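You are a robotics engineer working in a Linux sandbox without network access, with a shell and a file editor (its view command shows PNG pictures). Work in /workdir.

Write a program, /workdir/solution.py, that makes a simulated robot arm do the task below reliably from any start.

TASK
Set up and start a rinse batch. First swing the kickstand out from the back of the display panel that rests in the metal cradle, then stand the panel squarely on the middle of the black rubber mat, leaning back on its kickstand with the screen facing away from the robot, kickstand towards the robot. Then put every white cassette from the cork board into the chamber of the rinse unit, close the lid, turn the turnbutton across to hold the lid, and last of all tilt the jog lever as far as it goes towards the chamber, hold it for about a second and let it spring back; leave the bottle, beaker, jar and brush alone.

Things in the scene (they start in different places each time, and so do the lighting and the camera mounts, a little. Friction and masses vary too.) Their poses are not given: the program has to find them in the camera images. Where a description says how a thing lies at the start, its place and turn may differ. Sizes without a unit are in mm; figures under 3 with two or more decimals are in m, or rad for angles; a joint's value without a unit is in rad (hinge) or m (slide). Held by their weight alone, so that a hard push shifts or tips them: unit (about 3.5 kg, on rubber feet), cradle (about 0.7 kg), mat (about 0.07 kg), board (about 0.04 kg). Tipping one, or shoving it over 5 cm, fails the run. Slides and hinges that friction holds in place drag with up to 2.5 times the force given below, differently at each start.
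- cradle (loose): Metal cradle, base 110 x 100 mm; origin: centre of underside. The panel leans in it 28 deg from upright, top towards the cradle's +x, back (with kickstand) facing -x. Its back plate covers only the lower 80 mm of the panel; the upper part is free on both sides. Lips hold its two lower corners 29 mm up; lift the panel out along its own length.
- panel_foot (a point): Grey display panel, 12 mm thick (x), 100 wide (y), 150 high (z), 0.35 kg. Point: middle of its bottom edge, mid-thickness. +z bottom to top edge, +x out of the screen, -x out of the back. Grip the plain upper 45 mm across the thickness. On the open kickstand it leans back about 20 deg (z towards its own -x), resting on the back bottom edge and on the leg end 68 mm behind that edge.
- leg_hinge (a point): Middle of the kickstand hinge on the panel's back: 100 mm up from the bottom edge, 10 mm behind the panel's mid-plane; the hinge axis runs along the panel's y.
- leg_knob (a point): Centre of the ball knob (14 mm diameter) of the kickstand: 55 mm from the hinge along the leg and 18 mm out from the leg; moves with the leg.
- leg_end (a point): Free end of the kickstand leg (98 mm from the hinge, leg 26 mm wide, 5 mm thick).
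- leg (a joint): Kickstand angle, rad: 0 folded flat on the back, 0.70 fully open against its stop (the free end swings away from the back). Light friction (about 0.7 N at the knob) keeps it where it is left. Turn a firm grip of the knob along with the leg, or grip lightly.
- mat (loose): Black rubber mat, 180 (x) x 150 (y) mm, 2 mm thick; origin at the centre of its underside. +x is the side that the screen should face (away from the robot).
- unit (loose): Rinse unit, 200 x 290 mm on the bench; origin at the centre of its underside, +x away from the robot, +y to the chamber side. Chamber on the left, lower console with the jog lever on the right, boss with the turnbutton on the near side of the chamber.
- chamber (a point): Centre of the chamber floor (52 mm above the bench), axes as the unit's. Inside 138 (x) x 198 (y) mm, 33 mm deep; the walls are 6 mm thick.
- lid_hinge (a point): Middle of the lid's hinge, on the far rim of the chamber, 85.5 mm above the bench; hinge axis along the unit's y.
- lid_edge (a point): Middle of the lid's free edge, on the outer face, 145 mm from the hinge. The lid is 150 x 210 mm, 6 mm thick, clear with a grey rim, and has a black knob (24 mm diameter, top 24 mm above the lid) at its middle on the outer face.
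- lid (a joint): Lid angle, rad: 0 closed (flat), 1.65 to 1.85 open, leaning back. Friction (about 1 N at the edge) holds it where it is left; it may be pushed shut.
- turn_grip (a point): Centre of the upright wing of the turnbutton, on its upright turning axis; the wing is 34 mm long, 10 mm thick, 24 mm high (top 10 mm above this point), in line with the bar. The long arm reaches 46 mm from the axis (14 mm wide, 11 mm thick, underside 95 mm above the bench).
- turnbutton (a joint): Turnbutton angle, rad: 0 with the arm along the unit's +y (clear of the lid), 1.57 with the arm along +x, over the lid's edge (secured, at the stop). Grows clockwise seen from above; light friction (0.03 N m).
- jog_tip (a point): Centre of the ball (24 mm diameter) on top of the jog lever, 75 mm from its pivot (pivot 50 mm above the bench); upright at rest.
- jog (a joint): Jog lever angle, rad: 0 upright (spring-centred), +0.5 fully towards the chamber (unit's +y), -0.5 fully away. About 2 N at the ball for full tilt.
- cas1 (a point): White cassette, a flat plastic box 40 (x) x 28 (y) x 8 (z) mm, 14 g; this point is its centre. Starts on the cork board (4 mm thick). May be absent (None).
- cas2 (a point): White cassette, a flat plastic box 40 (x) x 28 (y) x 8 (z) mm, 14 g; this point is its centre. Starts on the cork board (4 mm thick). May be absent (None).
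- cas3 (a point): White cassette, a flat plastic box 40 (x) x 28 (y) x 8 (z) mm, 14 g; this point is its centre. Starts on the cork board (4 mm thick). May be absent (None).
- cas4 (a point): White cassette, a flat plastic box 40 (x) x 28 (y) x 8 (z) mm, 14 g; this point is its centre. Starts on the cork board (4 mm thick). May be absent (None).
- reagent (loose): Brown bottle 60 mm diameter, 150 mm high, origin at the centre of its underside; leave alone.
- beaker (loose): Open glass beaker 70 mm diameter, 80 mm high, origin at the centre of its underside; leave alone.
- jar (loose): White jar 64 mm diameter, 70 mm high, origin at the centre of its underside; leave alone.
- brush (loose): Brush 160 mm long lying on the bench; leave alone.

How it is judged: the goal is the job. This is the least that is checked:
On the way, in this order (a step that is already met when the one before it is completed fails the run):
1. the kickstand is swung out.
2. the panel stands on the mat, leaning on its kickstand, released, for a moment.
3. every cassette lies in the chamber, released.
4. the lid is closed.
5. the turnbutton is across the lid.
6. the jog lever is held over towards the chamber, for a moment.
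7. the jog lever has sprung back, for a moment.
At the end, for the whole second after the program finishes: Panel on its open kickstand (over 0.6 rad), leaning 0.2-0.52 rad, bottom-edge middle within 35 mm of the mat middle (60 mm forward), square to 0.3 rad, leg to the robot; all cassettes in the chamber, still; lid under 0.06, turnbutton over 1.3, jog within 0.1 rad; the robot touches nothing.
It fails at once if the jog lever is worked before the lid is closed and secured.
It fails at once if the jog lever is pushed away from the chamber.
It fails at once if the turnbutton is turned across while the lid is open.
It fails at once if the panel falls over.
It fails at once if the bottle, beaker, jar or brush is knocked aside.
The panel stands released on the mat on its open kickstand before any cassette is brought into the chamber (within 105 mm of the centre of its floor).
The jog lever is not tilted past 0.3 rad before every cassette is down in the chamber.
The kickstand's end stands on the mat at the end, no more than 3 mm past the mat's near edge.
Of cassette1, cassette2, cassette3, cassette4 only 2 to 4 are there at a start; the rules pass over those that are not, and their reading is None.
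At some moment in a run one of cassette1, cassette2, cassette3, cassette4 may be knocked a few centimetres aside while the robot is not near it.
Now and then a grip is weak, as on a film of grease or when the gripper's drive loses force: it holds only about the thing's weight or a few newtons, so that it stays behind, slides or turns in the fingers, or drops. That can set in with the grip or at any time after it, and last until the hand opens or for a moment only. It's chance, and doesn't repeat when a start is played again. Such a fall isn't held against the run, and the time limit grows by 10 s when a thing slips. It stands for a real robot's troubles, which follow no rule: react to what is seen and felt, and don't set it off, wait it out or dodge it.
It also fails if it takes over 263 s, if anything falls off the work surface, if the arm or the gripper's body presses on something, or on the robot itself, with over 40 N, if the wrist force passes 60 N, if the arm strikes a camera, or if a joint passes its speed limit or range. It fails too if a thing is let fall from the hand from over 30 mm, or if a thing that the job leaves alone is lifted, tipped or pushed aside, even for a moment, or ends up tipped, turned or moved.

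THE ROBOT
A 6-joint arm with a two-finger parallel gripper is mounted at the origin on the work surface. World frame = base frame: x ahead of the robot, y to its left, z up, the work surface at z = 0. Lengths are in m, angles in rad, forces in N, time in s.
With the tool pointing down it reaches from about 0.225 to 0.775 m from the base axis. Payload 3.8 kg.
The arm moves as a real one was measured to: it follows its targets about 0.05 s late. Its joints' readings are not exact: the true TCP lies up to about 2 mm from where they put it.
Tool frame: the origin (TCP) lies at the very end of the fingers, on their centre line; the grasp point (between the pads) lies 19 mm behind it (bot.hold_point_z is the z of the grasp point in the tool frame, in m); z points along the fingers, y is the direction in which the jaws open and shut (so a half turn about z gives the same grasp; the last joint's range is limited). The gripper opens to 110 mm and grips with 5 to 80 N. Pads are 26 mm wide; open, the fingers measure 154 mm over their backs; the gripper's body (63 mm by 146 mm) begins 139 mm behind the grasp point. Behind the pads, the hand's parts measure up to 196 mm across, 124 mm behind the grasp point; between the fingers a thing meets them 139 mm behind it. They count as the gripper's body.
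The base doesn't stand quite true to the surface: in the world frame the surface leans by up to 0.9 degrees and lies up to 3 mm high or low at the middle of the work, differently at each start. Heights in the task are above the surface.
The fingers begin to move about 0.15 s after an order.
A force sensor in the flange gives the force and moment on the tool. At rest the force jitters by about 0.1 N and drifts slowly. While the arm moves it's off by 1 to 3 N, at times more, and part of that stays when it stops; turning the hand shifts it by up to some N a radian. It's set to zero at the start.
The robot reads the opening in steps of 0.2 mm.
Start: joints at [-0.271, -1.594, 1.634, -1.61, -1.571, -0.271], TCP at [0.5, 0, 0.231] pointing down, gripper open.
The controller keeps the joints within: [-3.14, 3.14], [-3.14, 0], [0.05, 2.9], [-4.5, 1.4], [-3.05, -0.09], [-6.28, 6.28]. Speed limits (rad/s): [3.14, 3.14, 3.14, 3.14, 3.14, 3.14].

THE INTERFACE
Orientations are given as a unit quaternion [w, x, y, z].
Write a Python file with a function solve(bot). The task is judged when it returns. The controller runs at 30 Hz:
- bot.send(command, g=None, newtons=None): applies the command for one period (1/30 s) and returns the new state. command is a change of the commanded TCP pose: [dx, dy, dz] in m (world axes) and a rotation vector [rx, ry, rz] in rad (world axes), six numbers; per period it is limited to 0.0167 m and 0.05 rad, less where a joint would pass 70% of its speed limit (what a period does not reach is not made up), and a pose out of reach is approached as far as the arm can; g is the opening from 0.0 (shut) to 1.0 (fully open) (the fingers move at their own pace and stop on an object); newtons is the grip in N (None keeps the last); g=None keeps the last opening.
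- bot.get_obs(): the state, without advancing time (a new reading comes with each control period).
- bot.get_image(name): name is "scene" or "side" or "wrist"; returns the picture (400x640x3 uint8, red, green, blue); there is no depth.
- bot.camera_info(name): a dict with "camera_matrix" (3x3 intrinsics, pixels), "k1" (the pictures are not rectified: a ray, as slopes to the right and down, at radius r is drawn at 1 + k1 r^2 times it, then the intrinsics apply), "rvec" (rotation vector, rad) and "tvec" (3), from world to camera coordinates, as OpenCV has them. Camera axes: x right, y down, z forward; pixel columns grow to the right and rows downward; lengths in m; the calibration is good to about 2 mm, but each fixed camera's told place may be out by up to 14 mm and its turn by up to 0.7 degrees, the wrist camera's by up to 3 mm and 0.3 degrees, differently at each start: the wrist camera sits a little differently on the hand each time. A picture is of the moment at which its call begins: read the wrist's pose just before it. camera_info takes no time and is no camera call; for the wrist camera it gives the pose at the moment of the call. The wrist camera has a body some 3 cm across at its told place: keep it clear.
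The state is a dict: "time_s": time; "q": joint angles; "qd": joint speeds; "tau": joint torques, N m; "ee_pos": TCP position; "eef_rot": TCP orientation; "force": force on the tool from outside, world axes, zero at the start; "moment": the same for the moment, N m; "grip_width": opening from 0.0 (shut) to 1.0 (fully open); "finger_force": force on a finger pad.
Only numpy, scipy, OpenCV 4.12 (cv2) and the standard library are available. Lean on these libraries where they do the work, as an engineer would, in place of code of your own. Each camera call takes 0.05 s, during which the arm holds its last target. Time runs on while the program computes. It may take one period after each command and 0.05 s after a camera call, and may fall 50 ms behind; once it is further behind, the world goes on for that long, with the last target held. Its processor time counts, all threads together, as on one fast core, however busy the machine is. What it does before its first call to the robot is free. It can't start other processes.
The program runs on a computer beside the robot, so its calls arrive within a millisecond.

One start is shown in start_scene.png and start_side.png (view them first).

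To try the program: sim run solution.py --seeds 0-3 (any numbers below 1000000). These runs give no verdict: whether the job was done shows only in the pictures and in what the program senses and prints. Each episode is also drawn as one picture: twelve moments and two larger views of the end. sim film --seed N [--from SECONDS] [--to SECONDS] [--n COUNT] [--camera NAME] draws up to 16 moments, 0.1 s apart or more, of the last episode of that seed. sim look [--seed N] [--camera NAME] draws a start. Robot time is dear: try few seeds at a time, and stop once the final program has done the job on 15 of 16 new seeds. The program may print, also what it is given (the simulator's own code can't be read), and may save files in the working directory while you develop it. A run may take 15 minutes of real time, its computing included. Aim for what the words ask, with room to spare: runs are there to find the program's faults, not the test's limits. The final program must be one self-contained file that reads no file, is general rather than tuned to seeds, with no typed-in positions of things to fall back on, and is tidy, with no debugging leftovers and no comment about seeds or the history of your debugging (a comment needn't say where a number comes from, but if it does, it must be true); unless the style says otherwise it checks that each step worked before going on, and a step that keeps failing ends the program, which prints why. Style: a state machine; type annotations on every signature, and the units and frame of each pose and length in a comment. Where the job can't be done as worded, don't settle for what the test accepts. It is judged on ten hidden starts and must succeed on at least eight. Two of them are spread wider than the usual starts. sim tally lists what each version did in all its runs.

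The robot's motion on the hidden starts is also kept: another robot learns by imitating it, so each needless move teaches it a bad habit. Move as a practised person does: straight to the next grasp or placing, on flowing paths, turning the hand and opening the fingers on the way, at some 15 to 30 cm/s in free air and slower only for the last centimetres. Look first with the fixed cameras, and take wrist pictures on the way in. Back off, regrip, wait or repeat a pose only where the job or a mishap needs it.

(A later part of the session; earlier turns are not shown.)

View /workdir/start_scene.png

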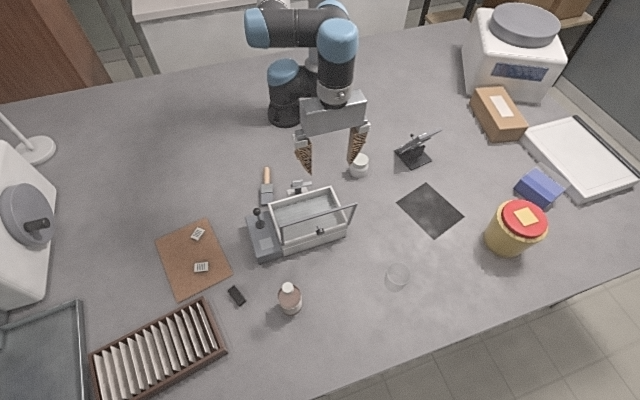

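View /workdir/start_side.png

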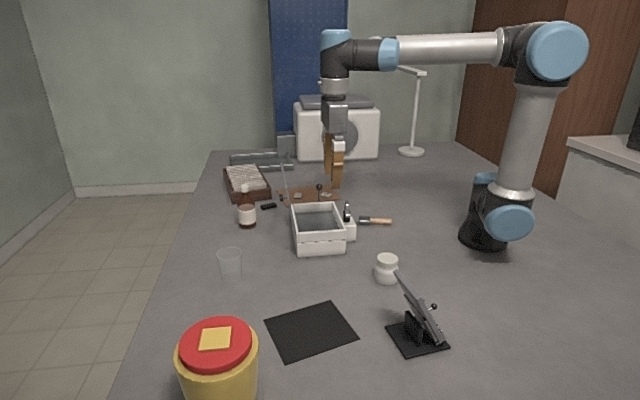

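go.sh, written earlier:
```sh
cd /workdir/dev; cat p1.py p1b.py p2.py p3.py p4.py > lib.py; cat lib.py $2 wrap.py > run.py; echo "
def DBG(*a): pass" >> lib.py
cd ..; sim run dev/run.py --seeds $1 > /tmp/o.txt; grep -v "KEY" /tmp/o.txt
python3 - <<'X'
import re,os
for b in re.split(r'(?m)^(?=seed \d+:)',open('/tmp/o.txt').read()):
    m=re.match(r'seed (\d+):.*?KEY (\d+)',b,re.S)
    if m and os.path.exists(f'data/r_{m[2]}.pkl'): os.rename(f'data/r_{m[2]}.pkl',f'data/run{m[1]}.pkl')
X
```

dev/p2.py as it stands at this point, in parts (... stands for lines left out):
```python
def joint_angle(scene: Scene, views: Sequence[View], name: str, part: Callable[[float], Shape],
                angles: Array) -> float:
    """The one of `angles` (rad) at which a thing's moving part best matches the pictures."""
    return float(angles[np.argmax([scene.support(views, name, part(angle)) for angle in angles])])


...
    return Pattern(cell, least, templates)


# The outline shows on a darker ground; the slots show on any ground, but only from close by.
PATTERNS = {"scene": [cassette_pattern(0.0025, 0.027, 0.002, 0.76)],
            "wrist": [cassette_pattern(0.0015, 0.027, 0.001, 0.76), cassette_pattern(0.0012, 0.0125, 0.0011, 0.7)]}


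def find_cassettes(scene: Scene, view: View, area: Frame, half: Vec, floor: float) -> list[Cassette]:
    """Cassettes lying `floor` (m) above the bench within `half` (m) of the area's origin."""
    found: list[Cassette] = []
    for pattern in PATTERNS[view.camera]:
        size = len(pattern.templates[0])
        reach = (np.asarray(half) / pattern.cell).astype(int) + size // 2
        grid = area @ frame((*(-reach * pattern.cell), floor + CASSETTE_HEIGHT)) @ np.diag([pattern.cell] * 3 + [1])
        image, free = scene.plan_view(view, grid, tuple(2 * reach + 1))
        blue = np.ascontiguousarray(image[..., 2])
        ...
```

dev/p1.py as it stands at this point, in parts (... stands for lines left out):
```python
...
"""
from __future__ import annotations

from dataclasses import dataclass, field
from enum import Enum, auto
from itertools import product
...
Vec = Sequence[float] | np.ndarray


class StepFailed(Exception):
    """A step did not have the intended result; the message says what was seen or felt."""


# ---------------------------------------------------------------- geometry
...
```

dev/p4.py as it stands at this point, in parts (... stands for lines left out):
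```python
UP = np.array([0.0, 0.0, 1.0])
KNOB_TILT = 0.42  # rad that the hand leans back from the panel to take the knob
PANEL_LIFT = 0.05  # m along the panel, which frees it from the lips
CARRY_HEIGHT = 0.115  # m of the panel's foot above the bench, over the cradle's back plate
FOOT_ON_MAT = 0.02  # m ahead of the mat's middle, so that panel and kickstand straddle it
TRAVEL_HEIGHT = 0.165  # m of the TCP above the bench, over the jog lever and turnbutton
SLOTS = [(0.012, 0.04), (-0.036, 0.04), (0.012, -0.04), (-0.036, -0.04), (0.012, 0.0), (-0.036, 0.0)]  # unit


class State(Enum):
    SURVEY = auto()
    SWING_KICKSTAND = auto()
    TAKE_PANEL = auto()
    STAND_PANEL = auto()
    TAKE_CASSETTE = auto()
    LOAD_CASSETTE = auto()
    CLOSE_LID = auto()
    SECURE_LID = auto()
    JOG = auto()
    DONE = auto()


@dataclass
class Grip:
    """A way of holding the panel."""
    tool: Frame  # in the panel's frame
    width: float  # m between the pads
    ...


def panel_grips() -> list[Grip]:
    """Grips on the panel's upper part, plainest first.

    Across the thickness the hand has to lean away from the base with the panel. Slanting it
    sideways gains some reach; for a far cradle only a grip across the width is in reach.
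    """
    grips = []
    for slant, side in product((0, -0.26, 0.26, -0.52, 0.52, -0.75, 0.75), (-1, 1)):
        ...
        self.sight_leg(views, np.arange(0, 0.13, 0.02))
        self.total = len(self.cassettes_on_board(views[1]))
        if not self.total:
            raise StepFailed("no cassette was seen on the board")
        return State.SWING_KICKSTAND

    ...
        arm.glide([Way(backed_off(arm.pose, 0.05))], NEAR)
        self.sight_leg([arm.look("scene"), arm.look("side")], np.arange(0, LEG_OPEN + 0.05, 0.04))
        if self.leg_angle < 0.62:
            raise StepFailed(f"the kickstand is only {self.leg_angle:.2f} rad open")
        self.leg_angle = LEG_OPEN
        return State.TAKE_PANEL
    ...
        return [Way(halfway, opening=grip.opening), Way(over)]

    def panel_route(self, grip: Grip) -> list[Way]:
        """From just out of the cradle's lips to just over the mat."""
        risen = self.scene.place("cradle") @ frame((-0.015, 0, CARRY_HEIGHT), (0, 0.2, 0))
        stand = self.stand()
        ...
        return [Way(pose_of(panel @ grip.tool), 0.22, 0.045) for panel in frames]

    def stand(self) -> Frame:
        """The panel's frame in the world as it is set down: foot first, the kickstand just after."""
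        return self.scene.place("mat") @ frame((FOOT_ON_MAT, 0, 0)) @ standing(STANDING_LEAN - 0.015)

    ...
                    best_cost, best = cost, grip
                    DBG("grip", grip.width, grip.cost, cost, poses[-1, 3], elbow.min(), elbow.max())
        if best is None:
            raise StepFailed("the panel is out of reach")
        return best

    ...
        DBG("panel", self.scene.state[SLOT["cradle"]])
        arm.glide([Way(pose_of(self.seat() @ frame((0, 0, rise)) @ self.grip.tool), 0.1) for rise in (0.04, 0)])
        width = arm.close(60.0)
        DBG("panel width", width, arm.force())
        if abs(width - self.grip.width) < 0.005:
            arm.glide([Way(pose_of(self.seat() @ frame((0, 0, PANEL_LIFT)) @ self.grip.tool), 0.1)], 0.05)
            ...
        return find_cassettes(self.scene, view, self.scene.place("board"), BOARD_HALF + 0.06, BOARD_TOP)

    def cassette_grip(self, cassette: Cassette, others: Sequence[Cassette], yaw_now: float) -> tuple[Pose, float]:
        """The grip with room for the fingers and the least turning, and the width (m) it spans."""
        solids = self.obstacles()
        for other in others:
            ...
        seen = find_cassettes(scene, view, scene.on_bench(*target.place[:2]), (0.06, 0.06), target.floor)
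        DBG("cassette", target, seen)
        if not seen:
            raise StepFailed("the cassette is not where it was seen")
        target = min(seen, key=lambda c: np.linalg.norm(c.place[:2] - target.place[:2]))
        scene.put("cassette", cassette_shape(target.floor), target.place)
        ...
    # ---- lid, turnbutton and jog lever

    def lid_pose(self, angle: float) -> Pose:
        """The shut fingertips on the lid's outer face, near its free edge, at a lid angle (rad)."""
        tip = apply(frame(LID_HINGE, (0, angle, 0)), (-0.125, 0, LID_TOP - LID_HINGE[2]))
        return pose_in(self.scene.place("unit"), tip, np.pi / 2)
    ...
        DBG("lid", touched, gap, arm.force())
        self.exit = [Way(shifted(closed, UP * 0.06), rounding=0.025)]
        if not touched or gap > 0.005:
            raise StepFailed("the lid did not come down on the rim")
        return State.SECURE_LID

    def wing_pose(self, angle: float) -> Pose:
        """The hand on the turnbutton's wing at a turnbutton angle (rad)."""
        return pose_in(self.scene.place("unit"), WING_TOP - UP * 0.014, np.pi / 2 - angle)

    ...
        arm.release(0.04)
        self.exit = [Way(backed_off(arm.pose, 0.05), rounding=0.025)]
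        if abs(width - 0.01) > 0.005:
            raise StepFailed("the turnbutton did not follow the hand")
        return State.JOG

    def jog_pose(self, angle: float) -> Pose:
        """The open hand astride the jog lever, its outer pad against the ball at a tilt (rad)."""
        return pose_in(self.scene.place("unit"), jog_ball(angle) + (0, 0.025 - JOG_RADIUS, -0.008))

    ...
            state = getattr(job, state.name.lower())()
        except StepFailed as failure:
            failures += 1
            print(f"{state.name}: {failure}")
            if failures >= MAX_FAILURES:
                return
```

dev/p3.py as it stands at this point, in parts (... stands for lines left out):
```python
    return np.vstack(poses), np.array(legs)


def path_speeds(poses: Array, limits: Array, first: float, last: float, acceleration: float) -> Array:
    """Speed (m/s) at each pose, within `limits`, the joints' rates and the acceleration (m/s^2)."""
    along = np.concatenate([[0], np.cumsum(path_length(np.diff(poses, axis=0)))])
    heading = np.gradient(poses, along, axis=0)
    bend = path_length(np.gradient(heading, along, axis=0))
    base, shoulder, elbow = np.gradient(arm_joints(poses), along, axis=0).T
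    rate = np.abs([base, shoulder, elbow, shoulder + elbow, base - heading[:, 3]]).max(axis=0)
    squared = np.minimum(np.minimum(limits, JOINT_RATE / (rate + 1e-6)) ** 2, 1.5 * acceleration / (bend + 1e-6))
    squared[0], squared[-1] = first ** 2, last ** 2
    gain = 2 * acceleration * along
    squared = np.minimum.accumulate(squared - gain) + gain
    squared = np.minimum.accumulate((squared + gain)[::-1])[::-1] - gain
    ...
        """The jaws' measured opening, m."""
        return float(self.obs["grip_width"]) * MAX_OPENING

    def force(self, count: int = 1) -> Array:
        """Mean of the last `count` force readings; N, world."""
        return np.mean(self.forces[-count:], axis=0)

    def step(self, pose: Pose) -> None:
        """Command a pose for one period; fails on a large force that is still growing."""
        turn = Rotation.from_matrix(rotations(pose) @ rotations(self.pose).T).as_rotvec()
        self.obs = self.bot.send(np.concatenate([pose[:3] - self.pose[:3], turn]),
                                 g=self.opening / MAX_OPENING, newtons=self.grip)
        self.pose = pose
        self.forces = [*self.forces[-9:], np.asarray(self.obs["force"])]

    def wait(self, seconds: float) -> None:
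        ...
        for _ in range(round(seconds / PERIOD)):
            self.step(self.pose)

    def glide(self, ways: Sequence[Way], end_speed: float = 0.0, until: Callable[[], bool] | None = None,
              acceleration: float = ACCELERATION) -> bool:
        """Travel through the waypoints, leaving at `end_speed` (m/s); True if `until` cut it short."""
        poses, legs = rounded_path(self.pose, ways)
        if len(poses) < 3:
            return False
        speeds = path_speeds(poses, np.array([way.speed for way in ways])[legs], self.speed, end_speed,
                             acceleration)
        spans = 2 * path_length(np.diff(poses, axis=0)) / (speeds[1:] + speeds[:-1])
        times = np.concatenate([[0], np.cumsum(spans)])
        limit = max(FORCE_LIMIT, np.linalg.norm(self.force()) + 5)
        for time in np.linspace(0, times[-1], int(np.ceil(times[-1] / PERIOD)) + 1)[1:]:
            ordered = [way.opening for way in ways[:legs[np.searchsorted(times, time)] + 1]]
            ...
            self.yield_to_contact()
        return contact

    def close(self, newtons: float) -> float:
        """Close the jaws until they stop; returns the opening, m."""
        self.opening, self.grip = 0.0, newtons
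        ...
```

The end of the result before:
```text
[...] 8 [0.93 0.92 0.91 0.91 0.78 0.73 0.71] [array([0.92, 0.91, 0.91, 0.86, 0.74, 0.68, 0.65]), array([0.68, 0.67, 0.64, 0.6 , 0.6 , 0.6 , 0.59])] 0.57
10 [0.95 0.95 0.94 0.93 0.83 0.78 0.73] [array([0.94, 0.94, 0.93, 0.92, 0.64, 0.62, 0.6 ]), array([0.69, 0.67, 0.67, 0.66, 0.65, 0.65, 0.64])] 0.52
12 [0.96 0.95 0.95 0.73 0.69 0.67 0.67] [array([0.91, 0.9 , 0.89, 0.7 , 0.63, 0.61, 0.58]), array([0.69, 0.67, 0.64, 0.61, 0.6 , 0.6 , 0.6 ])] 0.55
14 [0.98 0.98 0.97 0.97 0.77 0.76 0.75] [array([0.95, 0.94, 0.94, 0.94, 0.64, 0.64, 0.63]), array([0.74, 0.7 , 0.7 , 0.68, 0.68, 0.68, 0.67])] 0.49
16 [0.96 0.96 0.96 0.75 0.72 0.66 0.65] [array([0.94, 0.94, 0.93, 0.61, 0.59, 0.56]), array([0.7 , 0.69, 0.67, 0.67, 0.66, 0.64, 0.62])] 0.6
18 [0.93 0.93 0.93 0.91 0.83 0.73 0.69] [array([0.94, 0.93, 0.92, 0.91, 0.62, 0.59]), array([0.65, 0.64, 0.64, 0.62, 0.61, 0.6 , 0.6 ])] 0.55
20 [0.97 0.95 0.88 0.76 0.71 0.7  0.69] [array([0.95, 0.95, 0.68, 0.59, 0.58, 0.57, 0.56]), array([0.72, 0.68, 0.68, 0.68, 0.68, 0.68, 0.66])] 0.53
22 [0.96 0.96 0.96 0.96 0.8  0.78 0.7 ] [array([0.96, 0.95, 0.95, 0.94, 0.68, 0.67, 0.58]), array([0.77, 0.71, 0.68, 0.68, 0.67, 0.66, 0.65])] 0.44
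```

```bash
cd /workdir/dev; python3 - <<'E'
s=open('p2.py').read()
a=s.index("# The outline shows");b=s.index("        size = len(pattern")
s=s[:a]+'''# The outline shows on a darker ground; the slots show on any ground, but only from close by.
FROM_AFAR = [cassette_pattern(0.0025, 0.027, 0.002, 0.74)]
FROM_WRIST = [cassette_pattern(0.0015, 0.027, 0.001, 0.74)]
FROM_CLOSE = [*FROM_WRIST, cassette_pattern(0.0012, 0.0125, 0.0011, 0.72)]


def find_cassettes(scene: Scene, view: View, patterns: Sequence[Pattern], area: Frame, half: Vec,
                   floor: float) -> list[Cassette]:
    """Cassettes lying `floor` (m) above the bench within `half` (m) of the area's origin."""
    found: list[Cassette] = []
    for pattern in patterns:
'''+s[b:]
s=s.replace('''    return float(angles[np.argmax([scene.support(views, name, part(angle)) for angle in angles])])''','''    support = [scene.support(views, name, part(angle)) for angle in angles]
    return float(angles[gaussian_filter1d(support, 0.7).argmax()])''')
open('p2.py','w').write(s)

s=open('p1.py').read()
s=s.replace('''    """A step did not have the intended result; the message says what was seen or felt."""
''','''    """A step did not have the intended result; `resume` is the state to go on in, if not the same."""

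    def __init__(self, reason: str, resume: State | None = None) -> None:
        super().__init__(reason)
        self.resume = resume
''').replace('''class StepFailed(''','''class State(Enum):
    SURVEY = auto()
    SWING_KICKSTAND = auto()
    TAKE_PANEL = auto()
    STAND_PANEL = auto()
    FIND_PANEL = auto()
    TAKE_CASSETTE = auto()
    LOAD_CASSETTE = auto()
    FIND_CASSETTES = auto()
    CLOSE_LID = auto()
    SECURE_LID = auto()
    JOG = auto()
    DONE = auto()


class StepFailed(''')
open('p1.py','w').write(s)

s=open('p3.py').read()
a=s.index("        limit = max(FORCE_LIMIT");b=s.index("    def close(")
s=s[:a]+'''
        def advance(time: float) -> None:
            reached = ways[:legs[np.searchsorted(times, min(time, times[-1]))] + 1]
            self.opening = next((w.opening for w in reached[::-1] if w.opening is not None), self.opening)
            self.step(np.array([np.interp(time, times, column) for column in poses.T]))
            self.speed = float(np.interp(time, times, speeds))

        limit = max(FORCE_LIMIT, np.linalg.norm(self.force()) + 5)
        for now in np.linspace(0, times[-1], int(np.ceil(times[-1] / PERIOD)) + 1)[1:]:
            advance(now)
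            if np.linalg.norm(self.force()) > limit:
                self.yield_to_contact()
                raise StepFailed("the hand ran into something")
            if until and until():
                braking = np.linspace(1, 0, int(self.speed / NEAR) * 2, endpoint=False)[1:]
                for later in now + PERIOD * np.cumsum(braking):
                    advance(later)
                self.speed = 0.0
                return True
        return False

    def yield_to_contact(self) -> None:
        """Stop where the hand actually is, taking back the lead of the commanded pose."""
        self.speed = 0.0
        self.step(self.measured_pose())

    def feel(self, ways: Sequence[Way], direction: Vec, threshold: float) -> bool:
        """Travel until the force along `direction` (world) rises by `threshold` (N); True if it did."""
        readings = [float(force @ direction) for force in self.forces[-4:]]

        def touched() -> bool:
            readings.append(float(self.force() @ direction))
            rise = np.array(readings[-2:]) - np.median(readings)
            return rise.min() > threshold or rise[-1] > 2 * threshold

        return self.glide(ways, until=touched)

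    def grip_is_weak(self) -> bool:
        return self.obs["finger_force"] < 0.75 * self.grip

'''+s[b:]
s=s.replace("Command a pose for one period; fails on a large force that is still growing.","Command a pose for one period.")
s=s.replace(''', until: Callable[[], bool] | None = None,
              acceleration: float = ACCELERATION) -> bool:''',''',
              until: Callable[[], bool] | None = None) -> bool:''').replace(''', self.speed, end_speed,
                             acceleration)''',", self.speed, end_speed)").replace("last: float, acceleration: float)","last: float)").replace('''"""Speed (m/s) at each pose, within `limits`, the joints' rates and the acceleration (m/s^2)."""''','''"""Speeds (m/s) from `first` to `last` within `limits`, the joint rate and the acceleration."""''').replace("1.5 * acceleration","1.5 * ACCELERATION").replace("2 * acceleration","2 * ACCELERATION")
s=s.replace('''    def force(self, count: int = 1) -> Array:
        """Mean of the last `count` force readings; N, world."""
        return np.mean(self.forces[-count:], axis=0)''','''    def force(self) -> Array:
        """The force on the tool; N, world."""
        return self.forces[-1]''').replace("self.forces[-9:]","self.forces[-3:]").replace("for force in self.forces[-4:]","for force in self.forces")
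open('p3.py','w').write(s)
E
cat > p4.py <<'E'

# ---------------------------------------------------------------- the job

UP = np.array([0.0, 0.0, 1.0])
KNOB_TILT = 0.42  # rad that the hand leans back from the panel to take the knob
PANEL_LIFT = 0.05  # m along the panel, which frees it from the lips
CARRY_HEIGHT = 0.115  # m of the panel's foot above the bench, over the cradle's back plate
FOOT_ON_MAT = 0.02  # m ahead of the mat's middle, so that panel and kickstand straddle it
STANDING = standing(STANDING_LEAN)
TRAVEL_HEIGHT = 0.165  # m of the TCP above the bench, over the jog lever and the turnbutton
SLOTS = np.array(list(product((0.04, -0.04), (0.01, -0.038))))[:, ::-1]  # x, y for cassettes; m, unit frame
MAX_TRIES = 4


@dataclass
class Grip:
    """A way of holding the panel."""
    tool: Frame  # in the panel's frame
    width: float  # m between the pads
    opening: float  # m, for coming and going
    cost: float  # how awkward it is


def panel_grips() -> list[Grip]:
    """Grips on the panel's upper part, plainest first.

    Across the thickness the hand has to lean away from the base with the panel. Slanting it
    sideways gains some reach; for a far cradle only a grip across the width is in reach.
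    """
    grips = []
    for slant, side in product((0, -0.26, 0.26, -0.52, 0.52, -0.75, 0.75), (-1, 1)):
        depth = PAD_MIDDLE * np.cos(slant) + PAD_HALF_WIDTH * abs(np.sin(slant))
        hand = frame_of(np.array([0, 0, -PAD_MIDDLE, side * np.pi / 2, 0, 0]))
        grips.append(Grip(frame((0, 0, 0.109 + depth), (slant, 0, 0)) @ hand, PANEL_THICKNESS, 0.044, abs(slant)))
    for pitch in (0.15, 0.25, 0.35, 0.45, 0.55, 0.65):
        hand = frame_of(np.array([0, 0, -PAD_MIDDLE, 0, 0, 0]))
        grips.append(Grip(frame((0, 0, 0.12), (0, -pitch, 0)) @ hand, PANEL_WIDTH, MAX_OPENING, 0.7 + pitch))
    return grips


class Job:
    """A method for each state; it returns the next state or raises StepFailed."""

    def __init__(self, bot: Any) -> None:
        self.arm = Arm(bot)
        self.scene = Scene()
        self.exit: list[Way] = []  # the way clear of the thing last handled; the next move starts with it
        self.rest: Frame = SEAT  # the panel's frame in its thing frame: in the cradle, or standing
        self.leg_angle = 0.0  # rad
        self.grip = panel_grips()[0]
        self.held_width = 0.0  # m, the jaws' reading on the thing they hold
        self.total = 0  # cassettes at the start
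        self.decoys: list[Cassette] = []  # what looked like a cassette, off the board, at the start
        self.waiting: list[Cassette] = []
        self.loaded: list[Array] = []  # x, y of the cassettes in the chamber; m, unit frame
        self.turn_angle = 0.15  # rad, the turnbutton's; closing jaws take up what this is out by

    # ---- getting about

    def go(self, ways: Sequence[Way], end_speed: float = 0.0) -> None:
        ways, self.exit = [*self.exit, *ways], []
        self.arm.glide(ways, end_speed)

    def in_unit(self, point: Vec) -> Array:
        """A point (m) taken from the world into the unit's frame."""
        return apply(np.linalg.inv(self.scene.place("unit")), point)

    def obstacles(self) -> list[Frame]:
        """The unit's solids, in the world."""
        return (self.scene.shapes["unit"] + UNIT_FITTINGS).moved(self.scene.place("unit")).solids

    def past_unit(self, goal: Pose) -> list[Way]:
        """Waypoints, if any are needed on the way to `goal`, in front of the lid and over the lever."""
        start = self.exit[-1].pose if self.exit else self.arm.pose
        a, b = self.in_unit(start[:3]), self.in_unit(goal[:3])
        gates = [(0.17, -0.005), (JOG_PIVOT[1], 0.012)]  # y of each side, and the greatest x there; m
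        ways = []
        for y, greatest_x in gates if a[1] > b[1] else gates[::-1]:
            if (a[1] - y) * (b[1] - y) < 0:
                share = (y - a[1]) / (b[1] - a[1])
                x, _, z = a + share * (b - a)
                if x > greatest_x or z < TRAVEL_HEIGHT:
                    point = apply(self.scene.place("unit"), (min(x, greatest_x), y, max(z, TRAVEL_HEIGHT)))
                    ways.append(Way(np.concatenate([point, start[3:] + share * (goal[3:] - start[3:])])))
        return ways

    def survey(self) -> State:
        views = [self.arm.look(camera) for camera in CAMERAS]
        scene = self.scene = survey(views)
        self.sight_leg(views, "cradle", np.arange(0, 0.13, 0.02))
        scene.shapes["cradle"] = CRADLE_SOLIDS
        scene.put("panel", panel_shape(self.leg_angle).moved(SEAT), scene.state[SLOT["cradle"]])
        self.decoys, to_board = [], np.linalg.inv(scene.place("board"))
        seen = self.cassettes_about(views[1], FROM_AFAR)
        self.decoys = [c for c in seen if c.score < 0.82
                       or (np.abs(apply(to_board, (*c.place[:2], 0))[:2]) > BOARD_HALF).any()]
        self.total = len(seen) - len(self.decoys)
        DBG("total", self.total, [round(c.score, 2) for c in seen], scene.state[21:33])
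        if not self.total:
            raise StepFailed("no cassette was seen on the board")
        return State.SWING_KICKSTAND

    # ---- kickstand and panel

    def panel(self) -> Frame:
        """The resting panel's frame in the world."""
        return self.scene.place("panel") @ self.rest

    def sight_panel(self, views: Sequence[View]) -> None:
        self.scene.shapes["panel"] = panel_shape(self.leg_angle).moved(self.rest)
        self.scene.loosen("panel", 0.003)
        self.scene.fit(views, ["panel"], shift=5)

    def sight_leg(self, views: Sequence[View], name: str, angles: Array) -> None:
        """Measure the kickstand's angle (one of `angles`, rad) on the thing that bears the panel."""
        self.leg_angle = joint_angle(self.scene, views, name, lambda a: LEG.moved(SEAT @ leg_frame(a)), angles)
        DBG("leg", self.leg_angle)

    def knob_pose(self, leg_angle: float) -> Pose:
        """The fingertips round the kickstand's knob, clear of the leg, at a leg angle (rad)."""
        knob = apply(SEAT @ leg_frame(leg_angle), KNOB)
        return backed_off(pose_in(self.scene.place("panel"), knob - (0.002, 0, 0), pitch=-KNOB_TILT), -0.006)

    def swing_kickstand(self) -> State:
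        arm = self.arm
        knob = self.knob_pose(self.leg_angle)
        arm.opening = 0.036
        above = [] if np.linalg.norm(arm.pose[:3] - knob[:3]) < 0.1 else [Way(backed_off(knob, 0.13))]
        self.go([*self.past_unit(backed_off(knob, 0.13)), *above, Way(backed_off(knob, 0.055))], NEAR)
        self.sight_panel([arm.look("wrist")])
        knob = self.knob_pose(self.leg_angle)
        arm.glide([Way(backed_off(knob, 0.025), 0.12), Way(knob, NEAR)])
        if 0.007 < arm.close(8.0) < 0.018:  # lightly, so that the ball can turn between the pads
            arc = np.linspace(self.leg_angle, LEG_OPEN + 0.03, 7)[1:]
            arm.glide([Way(self.knob_pose(angle), 0.06) for angle in arc], until=lambda: arm.width() < 0.005)
        DBG("swung", arm.width(), arm.force())
        arm.release(0.04)
        arm.glide([Way(backed_off(arm.pose, 0.035))], NEAR)
        views = []
        for camera in ("scene", "side"):
            views.append(arm.look(camera))
            self.sight_leg(views, "panel", np.arange(0, LEG_OPEN + 0.07, 0.04))
            if self.leg_angle > 0.62:
                self.leg_angle = LEG_OPEN
                return State.TAKE_PANEL
        raise StepFailed(f"the kickstand is only {self.leg_angle:.2f} rad open")

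    def on_panel(self, grip: Grip, rise: float) -> Pose:
        """The hand in its grip on the resting panel, moved `rise` (m) along the panel."""
        return pose_of(self.panel() @ frame((0, 0, rise)) @ grip.tool)

    def stand(self) -> Frame:
        """The panel's frame in the world as it is set down: foot first, the kickstand just after."""
        return self.scene.place("mat") @ frame((FOOT_ON_MAT, 0, 0)) @ standing(STANDING_LEAN - 0.015)

    def panel_approach(self, grip: Grip) -> list[Way]:
        """To just over the panel's top edge, going above that edge if the hand is not there yet."""
        over = self.on_panel(grip, 0.055)
        if path_length(over - self.arm.pose) < 0.07:
            return [Way(over, 0.15, opening=grip.opening)]
        above = apply(self.panel(), (0, 0, PANEL_HEIGHT)) + self.scene.place("panel")[:3, :3] @ (-0.045, 0, 0.066)
        return [Way(np.concatenate([above, 0.35 * self.arm.pose[3:] + 0.65 * over[3:]]), opening=grip.opening),
                Way(over)]

    def panel_route(self, grip: Grip) -> list[Way]:
        """From just out of the cradle's lips to just over the mat."""
        lean = 0.2 if self.rest is SEAT else -STANDING_LEAN
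        risen = self.scene.place("panel") @ frame((-0.015, 0, CARRY_HEIGHT), (0, lean, 0))
        frames = [risen, *(frame(UP * height) @ self.stand() for height in (CARRY_HEIGHT - MAT_TOP, 0.05))]
        return [Way(pose_of(panel @ grip.tool), 0.22, 0.045) for panel in frames]

    def choose_grip(self) -> Grip:
        """The plainest grip whose whole path is in reach and clear of the unit."""
        obstacles, best_cost, best = self.obstacles(), np.inf, None
        for grip in panel_grips():
            if grip.cost > best_cost:
                break
            poses = np.array([*(way.pose for way in self.panel_approach(grip) + self.panel_route(grip)),
                              pose_of(self.stand() @ grip.tool)])
            poses = np.vstack([poses, (poses[1:] + poses[:-1]) / 2, self.on_panel(grip, 0.0)])
            elbow = arm_joints(poses)[:, 2]
            strain = max(0.0, STRAIGHTEST_ELBOW - elbow.min(), elbow.max() - TIGHTEST_ELBOW)
            cost = grip.cost + 0.1 * abs(poses[-1, 3] - self.arm.pose[3]) + 0.05 * abs(poses[-1, 3]) + 10 * strain
            if strain < 0.2 and cost < best_cost:
                cost += 100 * max(0.0, 0.025 - clearance(poses, hand_points(grip.opening), obstacles))
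                if cost < best_cost:
                    best_cost, best = cost, grip
        if best is None:
            raise StepFailed("the panel is out of reach")
        DBG("grip", best.width, best.cost, best_cost)
        return best

    def slipping(self) -> bool:
        """The fingers give a little at their tips, so the reading falls as a thing slides out."""
        return self.arm.grip_is_weak() or abs(self.arm.width() - self.held_width) > 0.0007

    def dropped(self) -> bool:
        return self.arm.width() < 0.4 * self.held_width

    def take_panel(self) -> State:
        arm = self.arm
        grip = self.grip = self.choose_grip()
        self.go(self.panel_approach(grip), 0.05)
        self.sight_panel([arm.look("wrist")])
        DBG("panel", self.scene.state[SLOT["panel"]])
        arm.glide([Way(self.on_panel(grip, rise), 0.1) for rise in (0.04, 0.0)])
        self.held_width = arm.close(60.0)
        DBG("panel width", self.held_width, arm.force())
        if abs(self.held_width - grip.width) < 0.005:
            if not arm.glide([Way(self.on_panel(grip, PANEL_LIFT), 0.1)], NEAR, until=self.slipping):
                return State.STAND_PANEL
            if not self.dropped() and arm.feel([Way(self.on_panel(grip, 0.0), 0.03)], self.panel()[:3, 2], 4.0):
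                arm.yield_to_contact()
        arm.release(grip.opening)
        raise StepFailed("the panel was not held firmly")

    def regauge_grip(self) -> None:
        """Measure how far the panel has slid out and turned about the jaws' axis."""
        views = [self.arm.look("scene"), self.arm.look("side")]
        hand = np.linalg.solve(self.scene.place("mat"), views[0].tool)
        self.scene.shapes.pop("panel", None)
        pads, shape = frame((0, 0, -PAD_MIDDLE)), panel_shape(LEG_OPEN)
        tools = [frame((0, 0, slide)) @ self.grip.tool @ pads @ frame(rotvec=(0, turn, 0)) @ np.linalg.inv(pads)
                 for slide in np.arange(0, 0.037, 0.004) for turn in np.linspace(-0.42, 0.42, 15)]
        self.grip.tool = max(tools, key=lambda tool: self.scene.support(
            views, "mat", shape.moved(hand @ np.linalg.inv(tool))))
        DBG("regauged", self.grip.tool)

    def stand_panel(self) -> State:
        arm, scene = self.arm, self.scene
        slipped = False

        def lost() -> bool:
            nonlocal slipped
            slipped = slipped or self.slipping()
            return self.dropped()

        if not arm.glide(self.panel_route(self.grip), 0.12, until=lost):
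            ways, slow_from = [], 0.006
            if slipped:
                self.regauge_grip()
                ways, slow_from = [Way(shifted(pose_of(self.stand() @ self.grip.tool), UP * 0.03), NEAR)], 0.015
            down = pose_of(self.stand() @ self.grip.tool)
            ways += [Way(shifted(down, UP * slow_from), NEAR, 0.002), Way(shifted(down, UP * -0.012), CREEP)]
            touched = arm.feel(ways, UP, 2.5)
            if touched:
                arm.yield_to_contact()
            DBG("set down", touched, slipped, arm.pose[2] - down[2], arm.force())
        if self.dropped():
            raise StepFailed("the panel slipped out of the hand", State.FIND_PANEL)
        arm.release(self.grip.opening)
        arm.glide([Way(shifted(arm.pose, self.stand()[:3, 2] * 0.055), 0.15)], NEAR)
        self.rest = STANDING
        foot = apply(scene.place("mat"), (FOOT_ON_MAT, 0, 0))
        scene.put("panel", panel_shape(LEG_OPEN).moved(STANDING), (*foot[:2], scene.yaw("mat")))
        views = [arm.look("wrist"), arm.look("scene")]
        scene.fit(views, ["panel"], shift=4)
        if scene.support(views, "panel") < 0.35 or not self.panel_in_place():
            raise StepFailed("the panel does not stand where it was put", State.FIND_PANEL)
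        DBG("stands", [scene.support([v], "panel") for v in views], np.linalg.solve(scene.place("mat"), scene.place("panel"))[:2, 3], scene.yaw("panel") - scene.yaw("mat"))
        self.exit = [Way(shifted(arm.pose, self.stand()[:3, 2] * 0.04), rounding=0.04)]
        return self.after_counting(views[1])

    def panel_in_place(self) -> bool:
        x, y, _, _ = np.linalg.solve(self.scene.place("mat"), self.scene.place("panel")[:, 3])
        askew = abs(self.scene.yaw("panel") - self.scene.yaw("mat"))
        return self.rest is STANDING and np.hypot(x - FOOT_ON_MAT, y) < 0.015 and askew < 0.12

    def find_panel(self) -> State:
        """After a mishap: look for the panel standing on the bench, or back in the cradle."""
        arm = self.arm
        arm.release(self.grip.opening)
        foot = frame_of(arm.pose) @ np.linalg.inv(self.grip.tool)
        arm.glide([Way(within_reach(np.array([*arm.pose[:2], max(arm.pose[2], 0.21), *arm.pose[3:]])))])
        views = [arm.look(camera) for camera in CAMERAS]
        self.scene.shapes.pop("panel", None)
        yaw = np.arctan2(-foot[0, 1], foot[1, 1])
        below = [(STANDING, np.array([foot[0, 3] + dx, foot[1, 3] + dy, yaw]))
                 for dx, dy in product(np.arange(-0.06, 0.07, 0.03), repeat=2)]
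        trials = []
        for rest, place in [(SEAT, self.scene.state[SLOT["cradle"]]), *below]:
            trial = self.scene.copy()
            trial.put("panel", panel_shape(LEG_OPEN).moved(rest), place)
            for shift in (8, 3):
                trial.loosen("panel", 0.02)
                trial.fit(views, ["panel"], shift, reaches=(4, 3, 2))
            trials.append((trial.support(views, "panel"), trial, rest))
        support, scene, rest = max(trials, key=lambda entry: entry[0])
        DBG("find panel", sorted(round(t[0], 2) for t in trials), scene.state[SLOT["panel"]], rest is SEAT)
        if support < 0.45:
            raise StepFailed("the panel stands neither on the bench nor in the cradle")
        self.scene, self.rest = scene, rest
        return self.after_counting(views[1]) if self.panel_in_place() else State.TAKE_PANEL

    # ---- cassettes

    def cassettes_in(self, view: View, patterns: Sequence[Pattern], area: Frame, half: Vec) -> list[Cassette]:
        """Cassettes on the board or the bench, within `half` (m) of the area's origin."""
        scene, found = self.scene, []
        to_board, obstacles = np.linalg.inv(scene.place("board")), self.obstacles()
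        for cassette in find_cassettes(scene, view, patterns, area, half, BOARD_TOP):
            top = apply(scene.on_bench(*cassette.place), UP * CASSETTE_HEIGHT)
            in_sight = len(visible_edges(Shape(top[None], UP[None]), scene.eye(view)[:3, 3], obstacles)[0])
            known = any(np.linalg.norm(decoy.place[:2] - cassette.place[:2]) < 0.012
                        and cassette.score < decoy.score + 0.1 for decoy in self.decoys)
            if (np.abs(apply(to_board, top)[:2]) > BOARD_HALF + 0.005).any():
                cassette.floor = 0.0
            if in_sight and not known:
                found.append(cassette)
        return found

    def cassettes_about(self, view: View, patterns: Sequence[Pattern]) -> list[Cassette]:
        """Cassettes anywhere on the bench round the board and the unit."""
        middle = (2 * self.scene.place("board")[:2, 3] + self.scene.place("unit")[:2, 3]) / 3
        return self.cassettes_in(view, patterns, self.scene.on_bench(*middle), (0.24, 0.36))

    def after_counting(self, view: View) -> State:
        """What comes next, going by the scene camera's view of the board."""
        seen = self.cassettes_in(view, FROM_AFAR, self.scene.place("board"), BOARD_HALF + 0.06)
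        self.waiting = [c for c in seen if c.score > 0.85 or len(self.loaded) < self.total]
        DBG("waiting", [round(c.score, 2) for c in seen])
        if self.waiting:
            return State.TAKE_CASSETTE
        return State.CLOSE_LID if len(self.loaded) >= self.total else State.FIND_CASSETTES

    def cassette_grip(self, cassette: Cassette, others: Sequence[Cassette], yaw_now: float) -> tuple[Pose, float]:
        """The grip with room for the fingers and the least turning, and the width (m) it spans."""
        solids = self.obstacles()
        for other in others:
            block = solid((-0.02, 0.02), (-0.014, 0.014), (0, other.floor + CASSETTE_HEIGHT))
            solids += block.moved(self.scene.on_bench(*other.place)).solids
        bench, options = self.scene.on_bench(*cassette.place), []
        for quarter in range(4):
            pose = pose_in(bench, (0, 0, cassette.floor + 0.002), quarter * np.pi / 2)
            width = 2 * CASSETTE_HALF[1 - quarter % 2]
            room = clearance(backed_off(pose, 0.002)[None], hand_points(width + 0.018), solids)
            turning = abs(pose[3] - yaw_now) + abs(pose[3] - self.scene.yaw("unit"))
            options.append((turning + 0.5 * (quarter % 2) + 600 * max(0.0, 0.008 - room), pose, width))
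        return min(options, key=lambda option: option[0])[1:]

    def take_cassette(self) -> State:
        arm, scene = self.arm, self.scene
        target = min(self.waiting, key=lambda c: (c.score < 0.85, np.linalg.norm(self.in_unit((*c.place[:2], 0)))))
        pose, width = self.cassette_grip(target, [c for c in self.waiting if c is not target], scene.yaw("unit"))
        near_unit = clearance(pose[None], np.zeros((1, 3)), self.obstacles()) < 0.04
        above = backed_off(pose, TRAVEL_HEIGHT - target.floor if near_unit else 0.135)
        ways = [*self.past_unit(above), Way(above), Way(backed_off(pose, 0.065))]
        ways[0].opening = width + 0.018
        self.go(ways, 0.1)

        view = arm.look("wrist")
        scene.loosen("board", 0.001)
        scene.fit([view], ["board"], reaches=(3, 2))
        area = scene.on_bench(*target.place[:2])
        seen = (find_cassettes(scene, view, FROM_WRIST, area, (0.07, 0.07), target.floor)
                or find_cassettes(scene, view, FROM_CLOSE, area, (0.03, 0.03), target.floor))
        DBG("cassette", target.place, [(c.place, round(c.score, 2)) for c in seen])
        if not seen:
            if target.score < 0.85:
                self.decoys.append(target)
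            raise StepFailed("the cassette is not where it was seen", State.FIND_CASSETTES)
        target = min(seen, key=lambda c: np.linalg.norm(c.place[:2] - target.place[:2]))
        scene.put("cassette", cassette_shape(target.floor), target.place)
        scene.fit([view], ["cassette"], reaches=(3, 2, 2))
        target.place = scene.state[SLOT["cassette"]].copy()
        pose, width = self.cassette_grip(target, [c for c in seen if c is not target], arm.pose[3])

        arm.glide([Way(backed_off(pose, 0.03), 0.15, opening=width + 0.018), Way(backed_off(pose, 0.012), 0.12)], 0.07)
        touched = arm.feel([Way(backed_off(pose, 0.004), 0.07), Way(pose, 0.03)], UP, 4.0)
        if touched:
            arm.yield_to_contact()
        self.held_width = arm.close(20.0)
        DBG("held", touched, self.held_width, width, arm.force())
        if not 0.022 < self.held_width < 0.043 or arm.grip_is_weak():
            arm.release(width + 0.018)
            raise StepFailed("the cassette was not held firmly", State.FIND_CASSETTES)
        return State.LOAD_CASSETTE

    def free_slot(self) -> Array:
        """Where in the chamber there is room for a cassette and the fingers; x, y in m, unit frame."""
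        def room(spot: Array) -> float:
            return min([1.0, *(np.abs((spot - other) / (0.046, 0.062)).max() for other in self.loaded)])
        spots = [*SLOTS, *np.array(list(product((-0.04, -0.015, 0.01), np.linspace(-0.05, 0.05, 5))))]
        return max(spots, key=room)

    def load_cassette(self) -> State:
        arm, scene = self.arm, self.scene
        slot = self.free_slot()
        down = pose_in(scene.place("unit"), (*slot, CHAMBER_FLOOR + 0.003))
        above = backed_off(down, TRAVEL_HEIGHT - CHAMBER_FLOOR - 0.01)
        near_unit = clearance(arm.pose[None], np.zeros((1, 3)), self.obstacles()) < 0.04
        self.exit = [Way(shifted(arm.pose, UP * ((TRAVEL_HEIGHT if near_unit else 0.14) - arm.pose[2])))]
        ways = [*self.exit, *self.past_unit(above), Way(above), Way(backed_off(down, 0.016))]
        self.exit = []
        if not arm.glide(ways, NEAR, until=self.dropped):
            if arm.feel([Way(backed_off(down, 0.005), 0.07), Way(down, 0.03)], UP, 4.0):
                arm.yield_to_contact()
        if self.dropped():
            raise StepFailed("the cassette slipped out of the hand", State.FIND_CASSETTES)
        DBG("down", arm.pose[2] - down[2], arm.force())
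        arm.opening = self.held_width + 0.016
        arm.wait(PERIOD)
        view = arm.look("scene")
        arm.release(arm.opening)
        self.loaded.append(slot)
        self.exit = [Way(above)]
        return self.after_counting(view)

    def find_cassettes(self) -> State:
        """After a mishap: look from where the hand is, then from over the chamber and the console."""
        arm, scene = self.arm, self.scene
        unit = scene.place("unit")
        x, y, z = self.in_unit(arm.pose[:3])
        beside_unit = y < CONSOLE_Y[0] - 0.07
        if not self.exit and z < (0.09 if beside_unit else TRAVEL_HEIGHT - 0.02):
            self.exit = [Way(shifted(arm.pose, UP * ((0.1 if beside_unit else TRAVEL_HEIGHT) - z)))]
        here = self.exit[-1].pose if self.exit else arm.pose
        lookouts = [pose_in(unit, point) for point in ((-0.05, 0, 0.15), (-0.06, -0.22, 0.17), (-0.17, -0.08, 0.2))]
        for lookout in [here] * int(beside_unit) + lookouts:
            self.go([*self.past_unit(lookout), Way(lookout, opening=0.09)])
            arm.opening = 0.09
            arm.wait(0.3)
            wrist, afar = arm.look("wrist"), arm.look("scene")
            if lookout is lookouts[0]:
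                inside = find_cassettes(scene, wrist, FROM_CLOSE, unit, CHAMBER_HALF - 0.01, CHAMBER_FLOOR)
                DBG("inside", [round(c.score, 2) for c in inside])
                for spot in (self.in_unit((*c.place[:2], 0))[:2] for c in inside):
                    if all(np.linalg.norm(spot - other) > 0.02 for other in self.loaded):
                        self.loaded.append(spot)
            console = unit @ frame((0, np.mean(CONSOLE_Y), 0))
            self.waiting = distinct([*self.cassettes_about(wrist, FROM_WRIST),
                                     *find_cassettes(scene, wrist, FROM_WRIST, console, (0.07, 0.035), CONSOLE_TOP),
                                     *self.cassettes_about(afar, FROM_AFAR)])
            DBG("found", [(c.place, c.floor, round(c.score, 2)) for c in self.waiting], self.loaded)
            if len(self.loaded) >= self.total:
                return self.after_counting(afar)
            if self.waiting and (len(self.loaded) + len(self.waiting) >= self.total or lookout is not here):
                return State.TAKE_CASSETTE
        raise StepFailed(f"{self.total - len(self.loaded)} of the cassettes cannot be seen")

    # ---- lid, turnbutton and jog lever

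    def lid_pose(self, angle: float) -> Pose:
        """The shut fingertips on the lid's outer face, near its free edge, at a lid angle (rad)."""
        tip = apply(frame(LID_HINGE, (0, angle, 0)), (-0.125, 0, LID_TOP - LID_HINGE[2]))
        return pose_in(self.scene.place("unit"), tip, np.pi / 2)

    def close_lid(self) -> State:
        arm, unit = self.arm, self.scene.place("unit")
        behind, closed = self.lid_pose(2.17), self.lid_pose(0.0)
        in_front = within_reach(pose_in(unit, (0.03, 0, 0.26), 1.1))
        self.go([*self.past_unit(in_front), Way(in_front, rounding=0.04, opening=0.0),
                 Way(within_reach(shifted(behind, UP * 0.072)), rounding=0.03), Way(within_reach(behind), 0.2, 0.012),
                 *(Way(self.lid_pose(a), 0.12 if a > 1.5 else 0.18) for a in np.linspace(1.95, 0.2, 12))], NEAR)
        touched = arm.feel([Way(self.lid_pose(0.04), NEAR), Way(shifted(closed, UP * -0.008), CREEP)], UP, 4.5)
        arm.yield_to_contact()
        DBG("lid", touched, arm.pose[2] - closed[2], arm.force())
        self.exit = [Way(shifted(closed, UP * 0.06), rounding=0.025, opening=0.03)]
        if not touched or arm.pose[2] - closed[2] > 0.005:
            raise StepFailed("the lid did not come down on the rim")
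        return State.SECURE_LID

    def wing_pose(self, angle: float) -> Pose:
        """The hand on the turnbutton's wing at a turnbutton angle (rad)."""
        return pose_in(self.scene.place("unit"), WING_TOP - UP * 0.013, np.pi / 2 - angle)

    def secure_lid(self) -> State:
        arm = self.arm
        wing = self.wing_pose(self.turn_angle)
        self.go([Way(backed_off(wing, 0.042), rounding=0.025), Way(backed_off(wing, 0.02)), Way(wing, NEAR)])
        held = 0.005 < arm.close(12.0) < 0.03
        DBG("wing", arm.width(), arm.force())
        if held:
            arm.glide([Way(self.wing_pose(np.pi / 2 + 0.02))])
            # A wing that lags behind the hand prises the jaws apart.
            self.turn_angle = max(0.0, np.pi / 2 - max(0.0, arm.width() - WING_THICKNESS) / (2 * PAD_HALF_WIDTH))
            held = arm.width() > 0.005
        DBG("turned", arm.width(), arm.force(), arm.obs["moment"])
        arm.release(0.044)
        self.exit = [Way(backed_off(arm.pose, 0.05), rounding=0.025)]
        if not held:
            self.scene.loosen("unit", 0.005)
            self.scene.fit([arm.look(camera) for camera in CAMERAS], ["unit"], shift=6)
            raise StepFailed("the turnbutton's wing was missed")
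        if self.turn_angle < 1.48:
            raise StepFailed("the turnbutton did not follow the hand")
        return State.JOG

    def jog_pose(self, angle: float) -> Pose:
        """The open hand astride the jog lever, its outer pad against the ball at a tilt (rad)."""
        return pose_in(self.scene.place("unit"), jog_ball(angle) + (0, 0.025 - JOG_RADIUS, -0.008))

    def jog(self) -> State:
        arm = self.arm
        across = self.scene.place("unit")[:3, 1]
        beside = shifted(self.jog_pose(0.0), -0.01 * across)
        self.go([Way(backed_off(beside, 0.045), rounding=0.03, opening=0.05), Way(beside, 0.12, 0.006),
                 *(Way(self.jog_pose(angle), NEAR) for angle in (0.0, 0.2, 0.38))], 0.04)
        stopped = arm.feel([Way(self.jog_pose(JOG_STOP - 0.04), 0.04), Way(self.jog_pose(JOG_STOP + 0.15), CREEP)],
                           -across, 2.5)
        short = float((self.jog_pose(JOG_STOP) - arm.pose)[:3] @ across)
        DBG("jog", stopped, short, arm.force())
        if stopped:
            arm.wait(1.0)
        DBG("held", arm.force(), arm.obs["finger_force"])
        arm.glide([*(Way(self.jog_pose(angle), 0.1) for angle in (0.3, 0.1)), Way(beside, 0.1, 0.006),
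                   Way(backed_off(beside, 0.05))])
        if not stopped or short > 0.003:
            raise StepFailed("the jog lever did not reach its stop")
        tilt = joint_angle(self.scene, [arm.look("wrist")], "unit", lambda a: ball(jog_ball(a), JOG_RADIUS),
                           np.linspace(-JOG_STOP, JOG_STOP, 21))
        DBG("jog back", tilt)
        if abs(tilt) > 0.12:
            raise StepFailed("the jog lever did not spring back")
        return State.DONE


def solve(bot: Any) -> None:
    job = Job(bot)
    state, failures = State.SURVEY, Counter()
    while state is not State.DONE:
        try:
            DBG(state.name)
            state = getattr(job, state.name.lower())()
        except StepFailed as failure:
            attempt = state, len(job.loaded)
            failures[attempt] += 1
            print(f"{state.name}: {failure}")
            if failures[attempt] >= MAX_TRIES:
                print(f"Stopping: {state.name} failed {MAX_TRIES} times.")
                return
            state = failure.resume or state
    print("The rinse batch is started.")
E
sed -i 's/^from dataclasses/from collections import Counter\nfrom dataclasses/' p1.py
sed -i 's/^WING_TOP = .*/WING_TOP, WING_THICKNESS = np.array([-0.0995, 0.0, 0.124]), 0.01  # on the turnbutton'"'"'s axis/' p1b.py
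cd ..; sh dev/go.sh 10,3 2>&1 | cut -c1-220
```

```text
seed 10: ran (52.22 s, 0.8 s of it while the program computed)
  peaks (forces smoothed over 0.04 s; joint_speed as a share of its limit): {'wrist_N': 11.59, 'joint_speed': 0.54}
  printed:
    0.0 SURVEY
    0.6 leg 0.04
    0.6 total 4 [0.96, 0.96, 0.94, 0.94, 0.81] [ 0.5522 -0.0079 -0.0879  0.4573 -0.3586  0.0074  0.4529  0.302   0.0841  0.662   0.2102  0.2296]
    0.6 SWING_KICKSTAND
    3.9 swung 0.0104 [ 0.7671 -0.1705 -2.0747]
    4.5 leg 0.0
    4.6 leg 0.76
    4.6 TAKE_PANEL
    4.6 grip 0.1 0.95 0.9626
    5.7 panel [0.6598 0.2107 0.2505]
    6.7 panel width 0.0972 [-0.4135 -0.7704  1.1441]
    7.3 STAND_PANEL
    9.6 regauged [[-0.9523  0.      0.3051  0.0058] [ 0.      1.      0.      0.    ] [-0.3051  0.     -0.9523  0.1059] [ 0.      0.      0.      1.    ]]
    11.5 set down True True -0.0055 [-0.1938 -1.6491  3.7113]
    12.3 stands [0.651488459757828, 0.5291176463263962] [0.0215 0.0001] 0.0022
    12.3 waiting [0.95, 0.94, 0.94, 0.93]
    12.3 TAKE_CASSETTE
    15.3 cassette [ 0.4971 -0.3359  2.2753] [(array([ 0.5002, -0.333 ,  2.269 ]), 0.93), (array([ 0.5407, -0.405 ,  1.9199]), 0.91)]
    16.4 held False 0.0249 0.028 [0.3213 1.0501 5.0994]
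    16.4 LOAD_CASSETTE
    19.2 down 0.0 [-0.6257 -0.1555 -0.4149]
    19.4 waiting [0.94, 0.94, 0.93]
    19.4 TAKE_CASSETTE
    21.8 cassette [ 0.3907 -0.3405  0.7038] [(array([ 0.3878, -0.3405,  0.6982]), 0.94)]
    22.8 held False 0.0249 0.028 [ 0.2404 -1.4728  5.5701]
    22.8 LOAD_CASSETTE
    25.7 down 0.0 [-0.8861 -0.308  -0.3994]
    25.9 waiting [0.92, 0.91]
    25.9 TAKE_CASSETTE
    28.4 cassette [ 0.5957 -0.4133  1.9259] [(array([ 0.5928, -0.4149,  1.9199]), 0.84)]
    29.5 held False 0.0367 0.04 [-0.3322 -1.1917  3.7232]
    29.5 LOAD_CASSETTE
    32.2 down 0.0 [-0.3156 -0.5078 -0.619 ]
    32.4 waiting [0.94]
    32.4 TAKE_CASSETTE
    34.6 cassette [ 0.4204 -0.409   0.0082] [(array([ 0.419 , -0.4076,  0.    ]), 0.94)]
    35.7 held False 0.0249 0.028 [-0.4794  0.1679  4.9786]
    35.7 LOAD_CASSETTE
    38.4 down 0.0 [-0.0716 -0.1681  0.0848]
    38.5 waiting []
    38.5 CLOSE_LID
    43.1 lid True 0.0019 [-0.0909 -1.6078  8.6099]
    43.1 SECURE_LID
    44.6 wing 0.0089 [ 6.9289 -3.62   -3.0199]
    46.1 turned 0.0089 [ 9.1324 -4.5271 -4.9113] [-1.4359 -3.1194  0.0899]
    46.3 JOG
    48.7 jog True -0.0024 [-1.1497 -5.5103  4.216 ]
    49.7 held [-1.4663 -5.7856  4.9429] 2.5612
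    50.8 jog back 0.0
    The rinse batch is started.
seed 3: ran (37.76 s, 0.36 s of it while the program computed)
  peaks (forces smoothed over 0.04 s; joint_speed as a share of its limit): {'wrist_N': 13.37, 'joint_speed': 0.56}
  printed:
    0.0 SURVEY
    0.5 leg 0.02
    0.5 total 2 [0.97, 0.97] [ 0.548  -0.0809  0.0194  0.4441 -0.3966 -0.503   0.5065  0.2891  0.1567  0.6893  0.1302  0.0074]
    0.5 SWING_KICKSTAND
    3.5 swung 0.0104 [ 2.4476  0.127  -5.0735]
    4.1 leg 0.64
    4.1 TAKE_PANEL
    4.1 grip 0.1 0.95 0.9506
    5.3 panel [ 0.6861  0.1294 -0.0084]
    6.3 panel width 0.0972 [ 0.495   0.4141 -0.2918]
    6.8 STAND_PANEL
    9.8 set down True False 0.0002 [-3.9878 -1.7174  5.3389]
    10.6 stands [0.6791943360656302, 0.4777078508246111] [ 0.0164 -0.0011] 0.0025
    10.6 waiting [0.98, 0.95]
    10.6 TAKE_CASSETTE
    13.5 cassette [ 0.3959 -0.3387 -0.3297] [(array([ 0.3928, -0.3417,  2.7925]), 0.92)]
    14.6 held False 0.0247 0.028 [ 0.1405 -0.7009 -0.8414]
    14.6 LOAD_CASSETTE
    17.2 down 0.0015 [-3.3283  1.4308 15.4095]
    17.4 waiting [0.97]
    17.4 TAKE_CASSETTE
    19.7 cassette [ 0.4595 -0.4101  0.8933] [(array([ 0.4579, -0.4116,  0.8727]), 0.95)]
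    20.8 held False 0.0247 0.028 [-0.7162  0.0742 -0.8265]
    20.8 LOAD_CASSETTE
    23.6 down 0.0014 [-4.0244  0.9529 15.7329]
    23.8 waiting [0.8]
    23.8 CLOSE_LID
    28.6 lid True -0.0019 [-4.6882  1.8393 12.7673]
    28.6 SECURE_LID
    30.1 wing 0.0085 [ 5.0901 -1.336  -2.7485]
    31.6 turned 0.0085 [ 4.4528 -0.0387 -1.7432] [ 0.1622 -1.4525  0.0682]
    31.8 JOG
    34.3 jog True -0.0033 [ 0.021  -6.3627  3.8994]
    35.3 held [-0.3688 -7.0293  4.5637] 3.38
    36.3 jog back 0.0
    The rinse batch is started.
seed 3 drawn, picture: /workdir/pics/film_32_3.png
seed 10 drawn, picture: /workdir/pics/film_32_10.png
2 run
```

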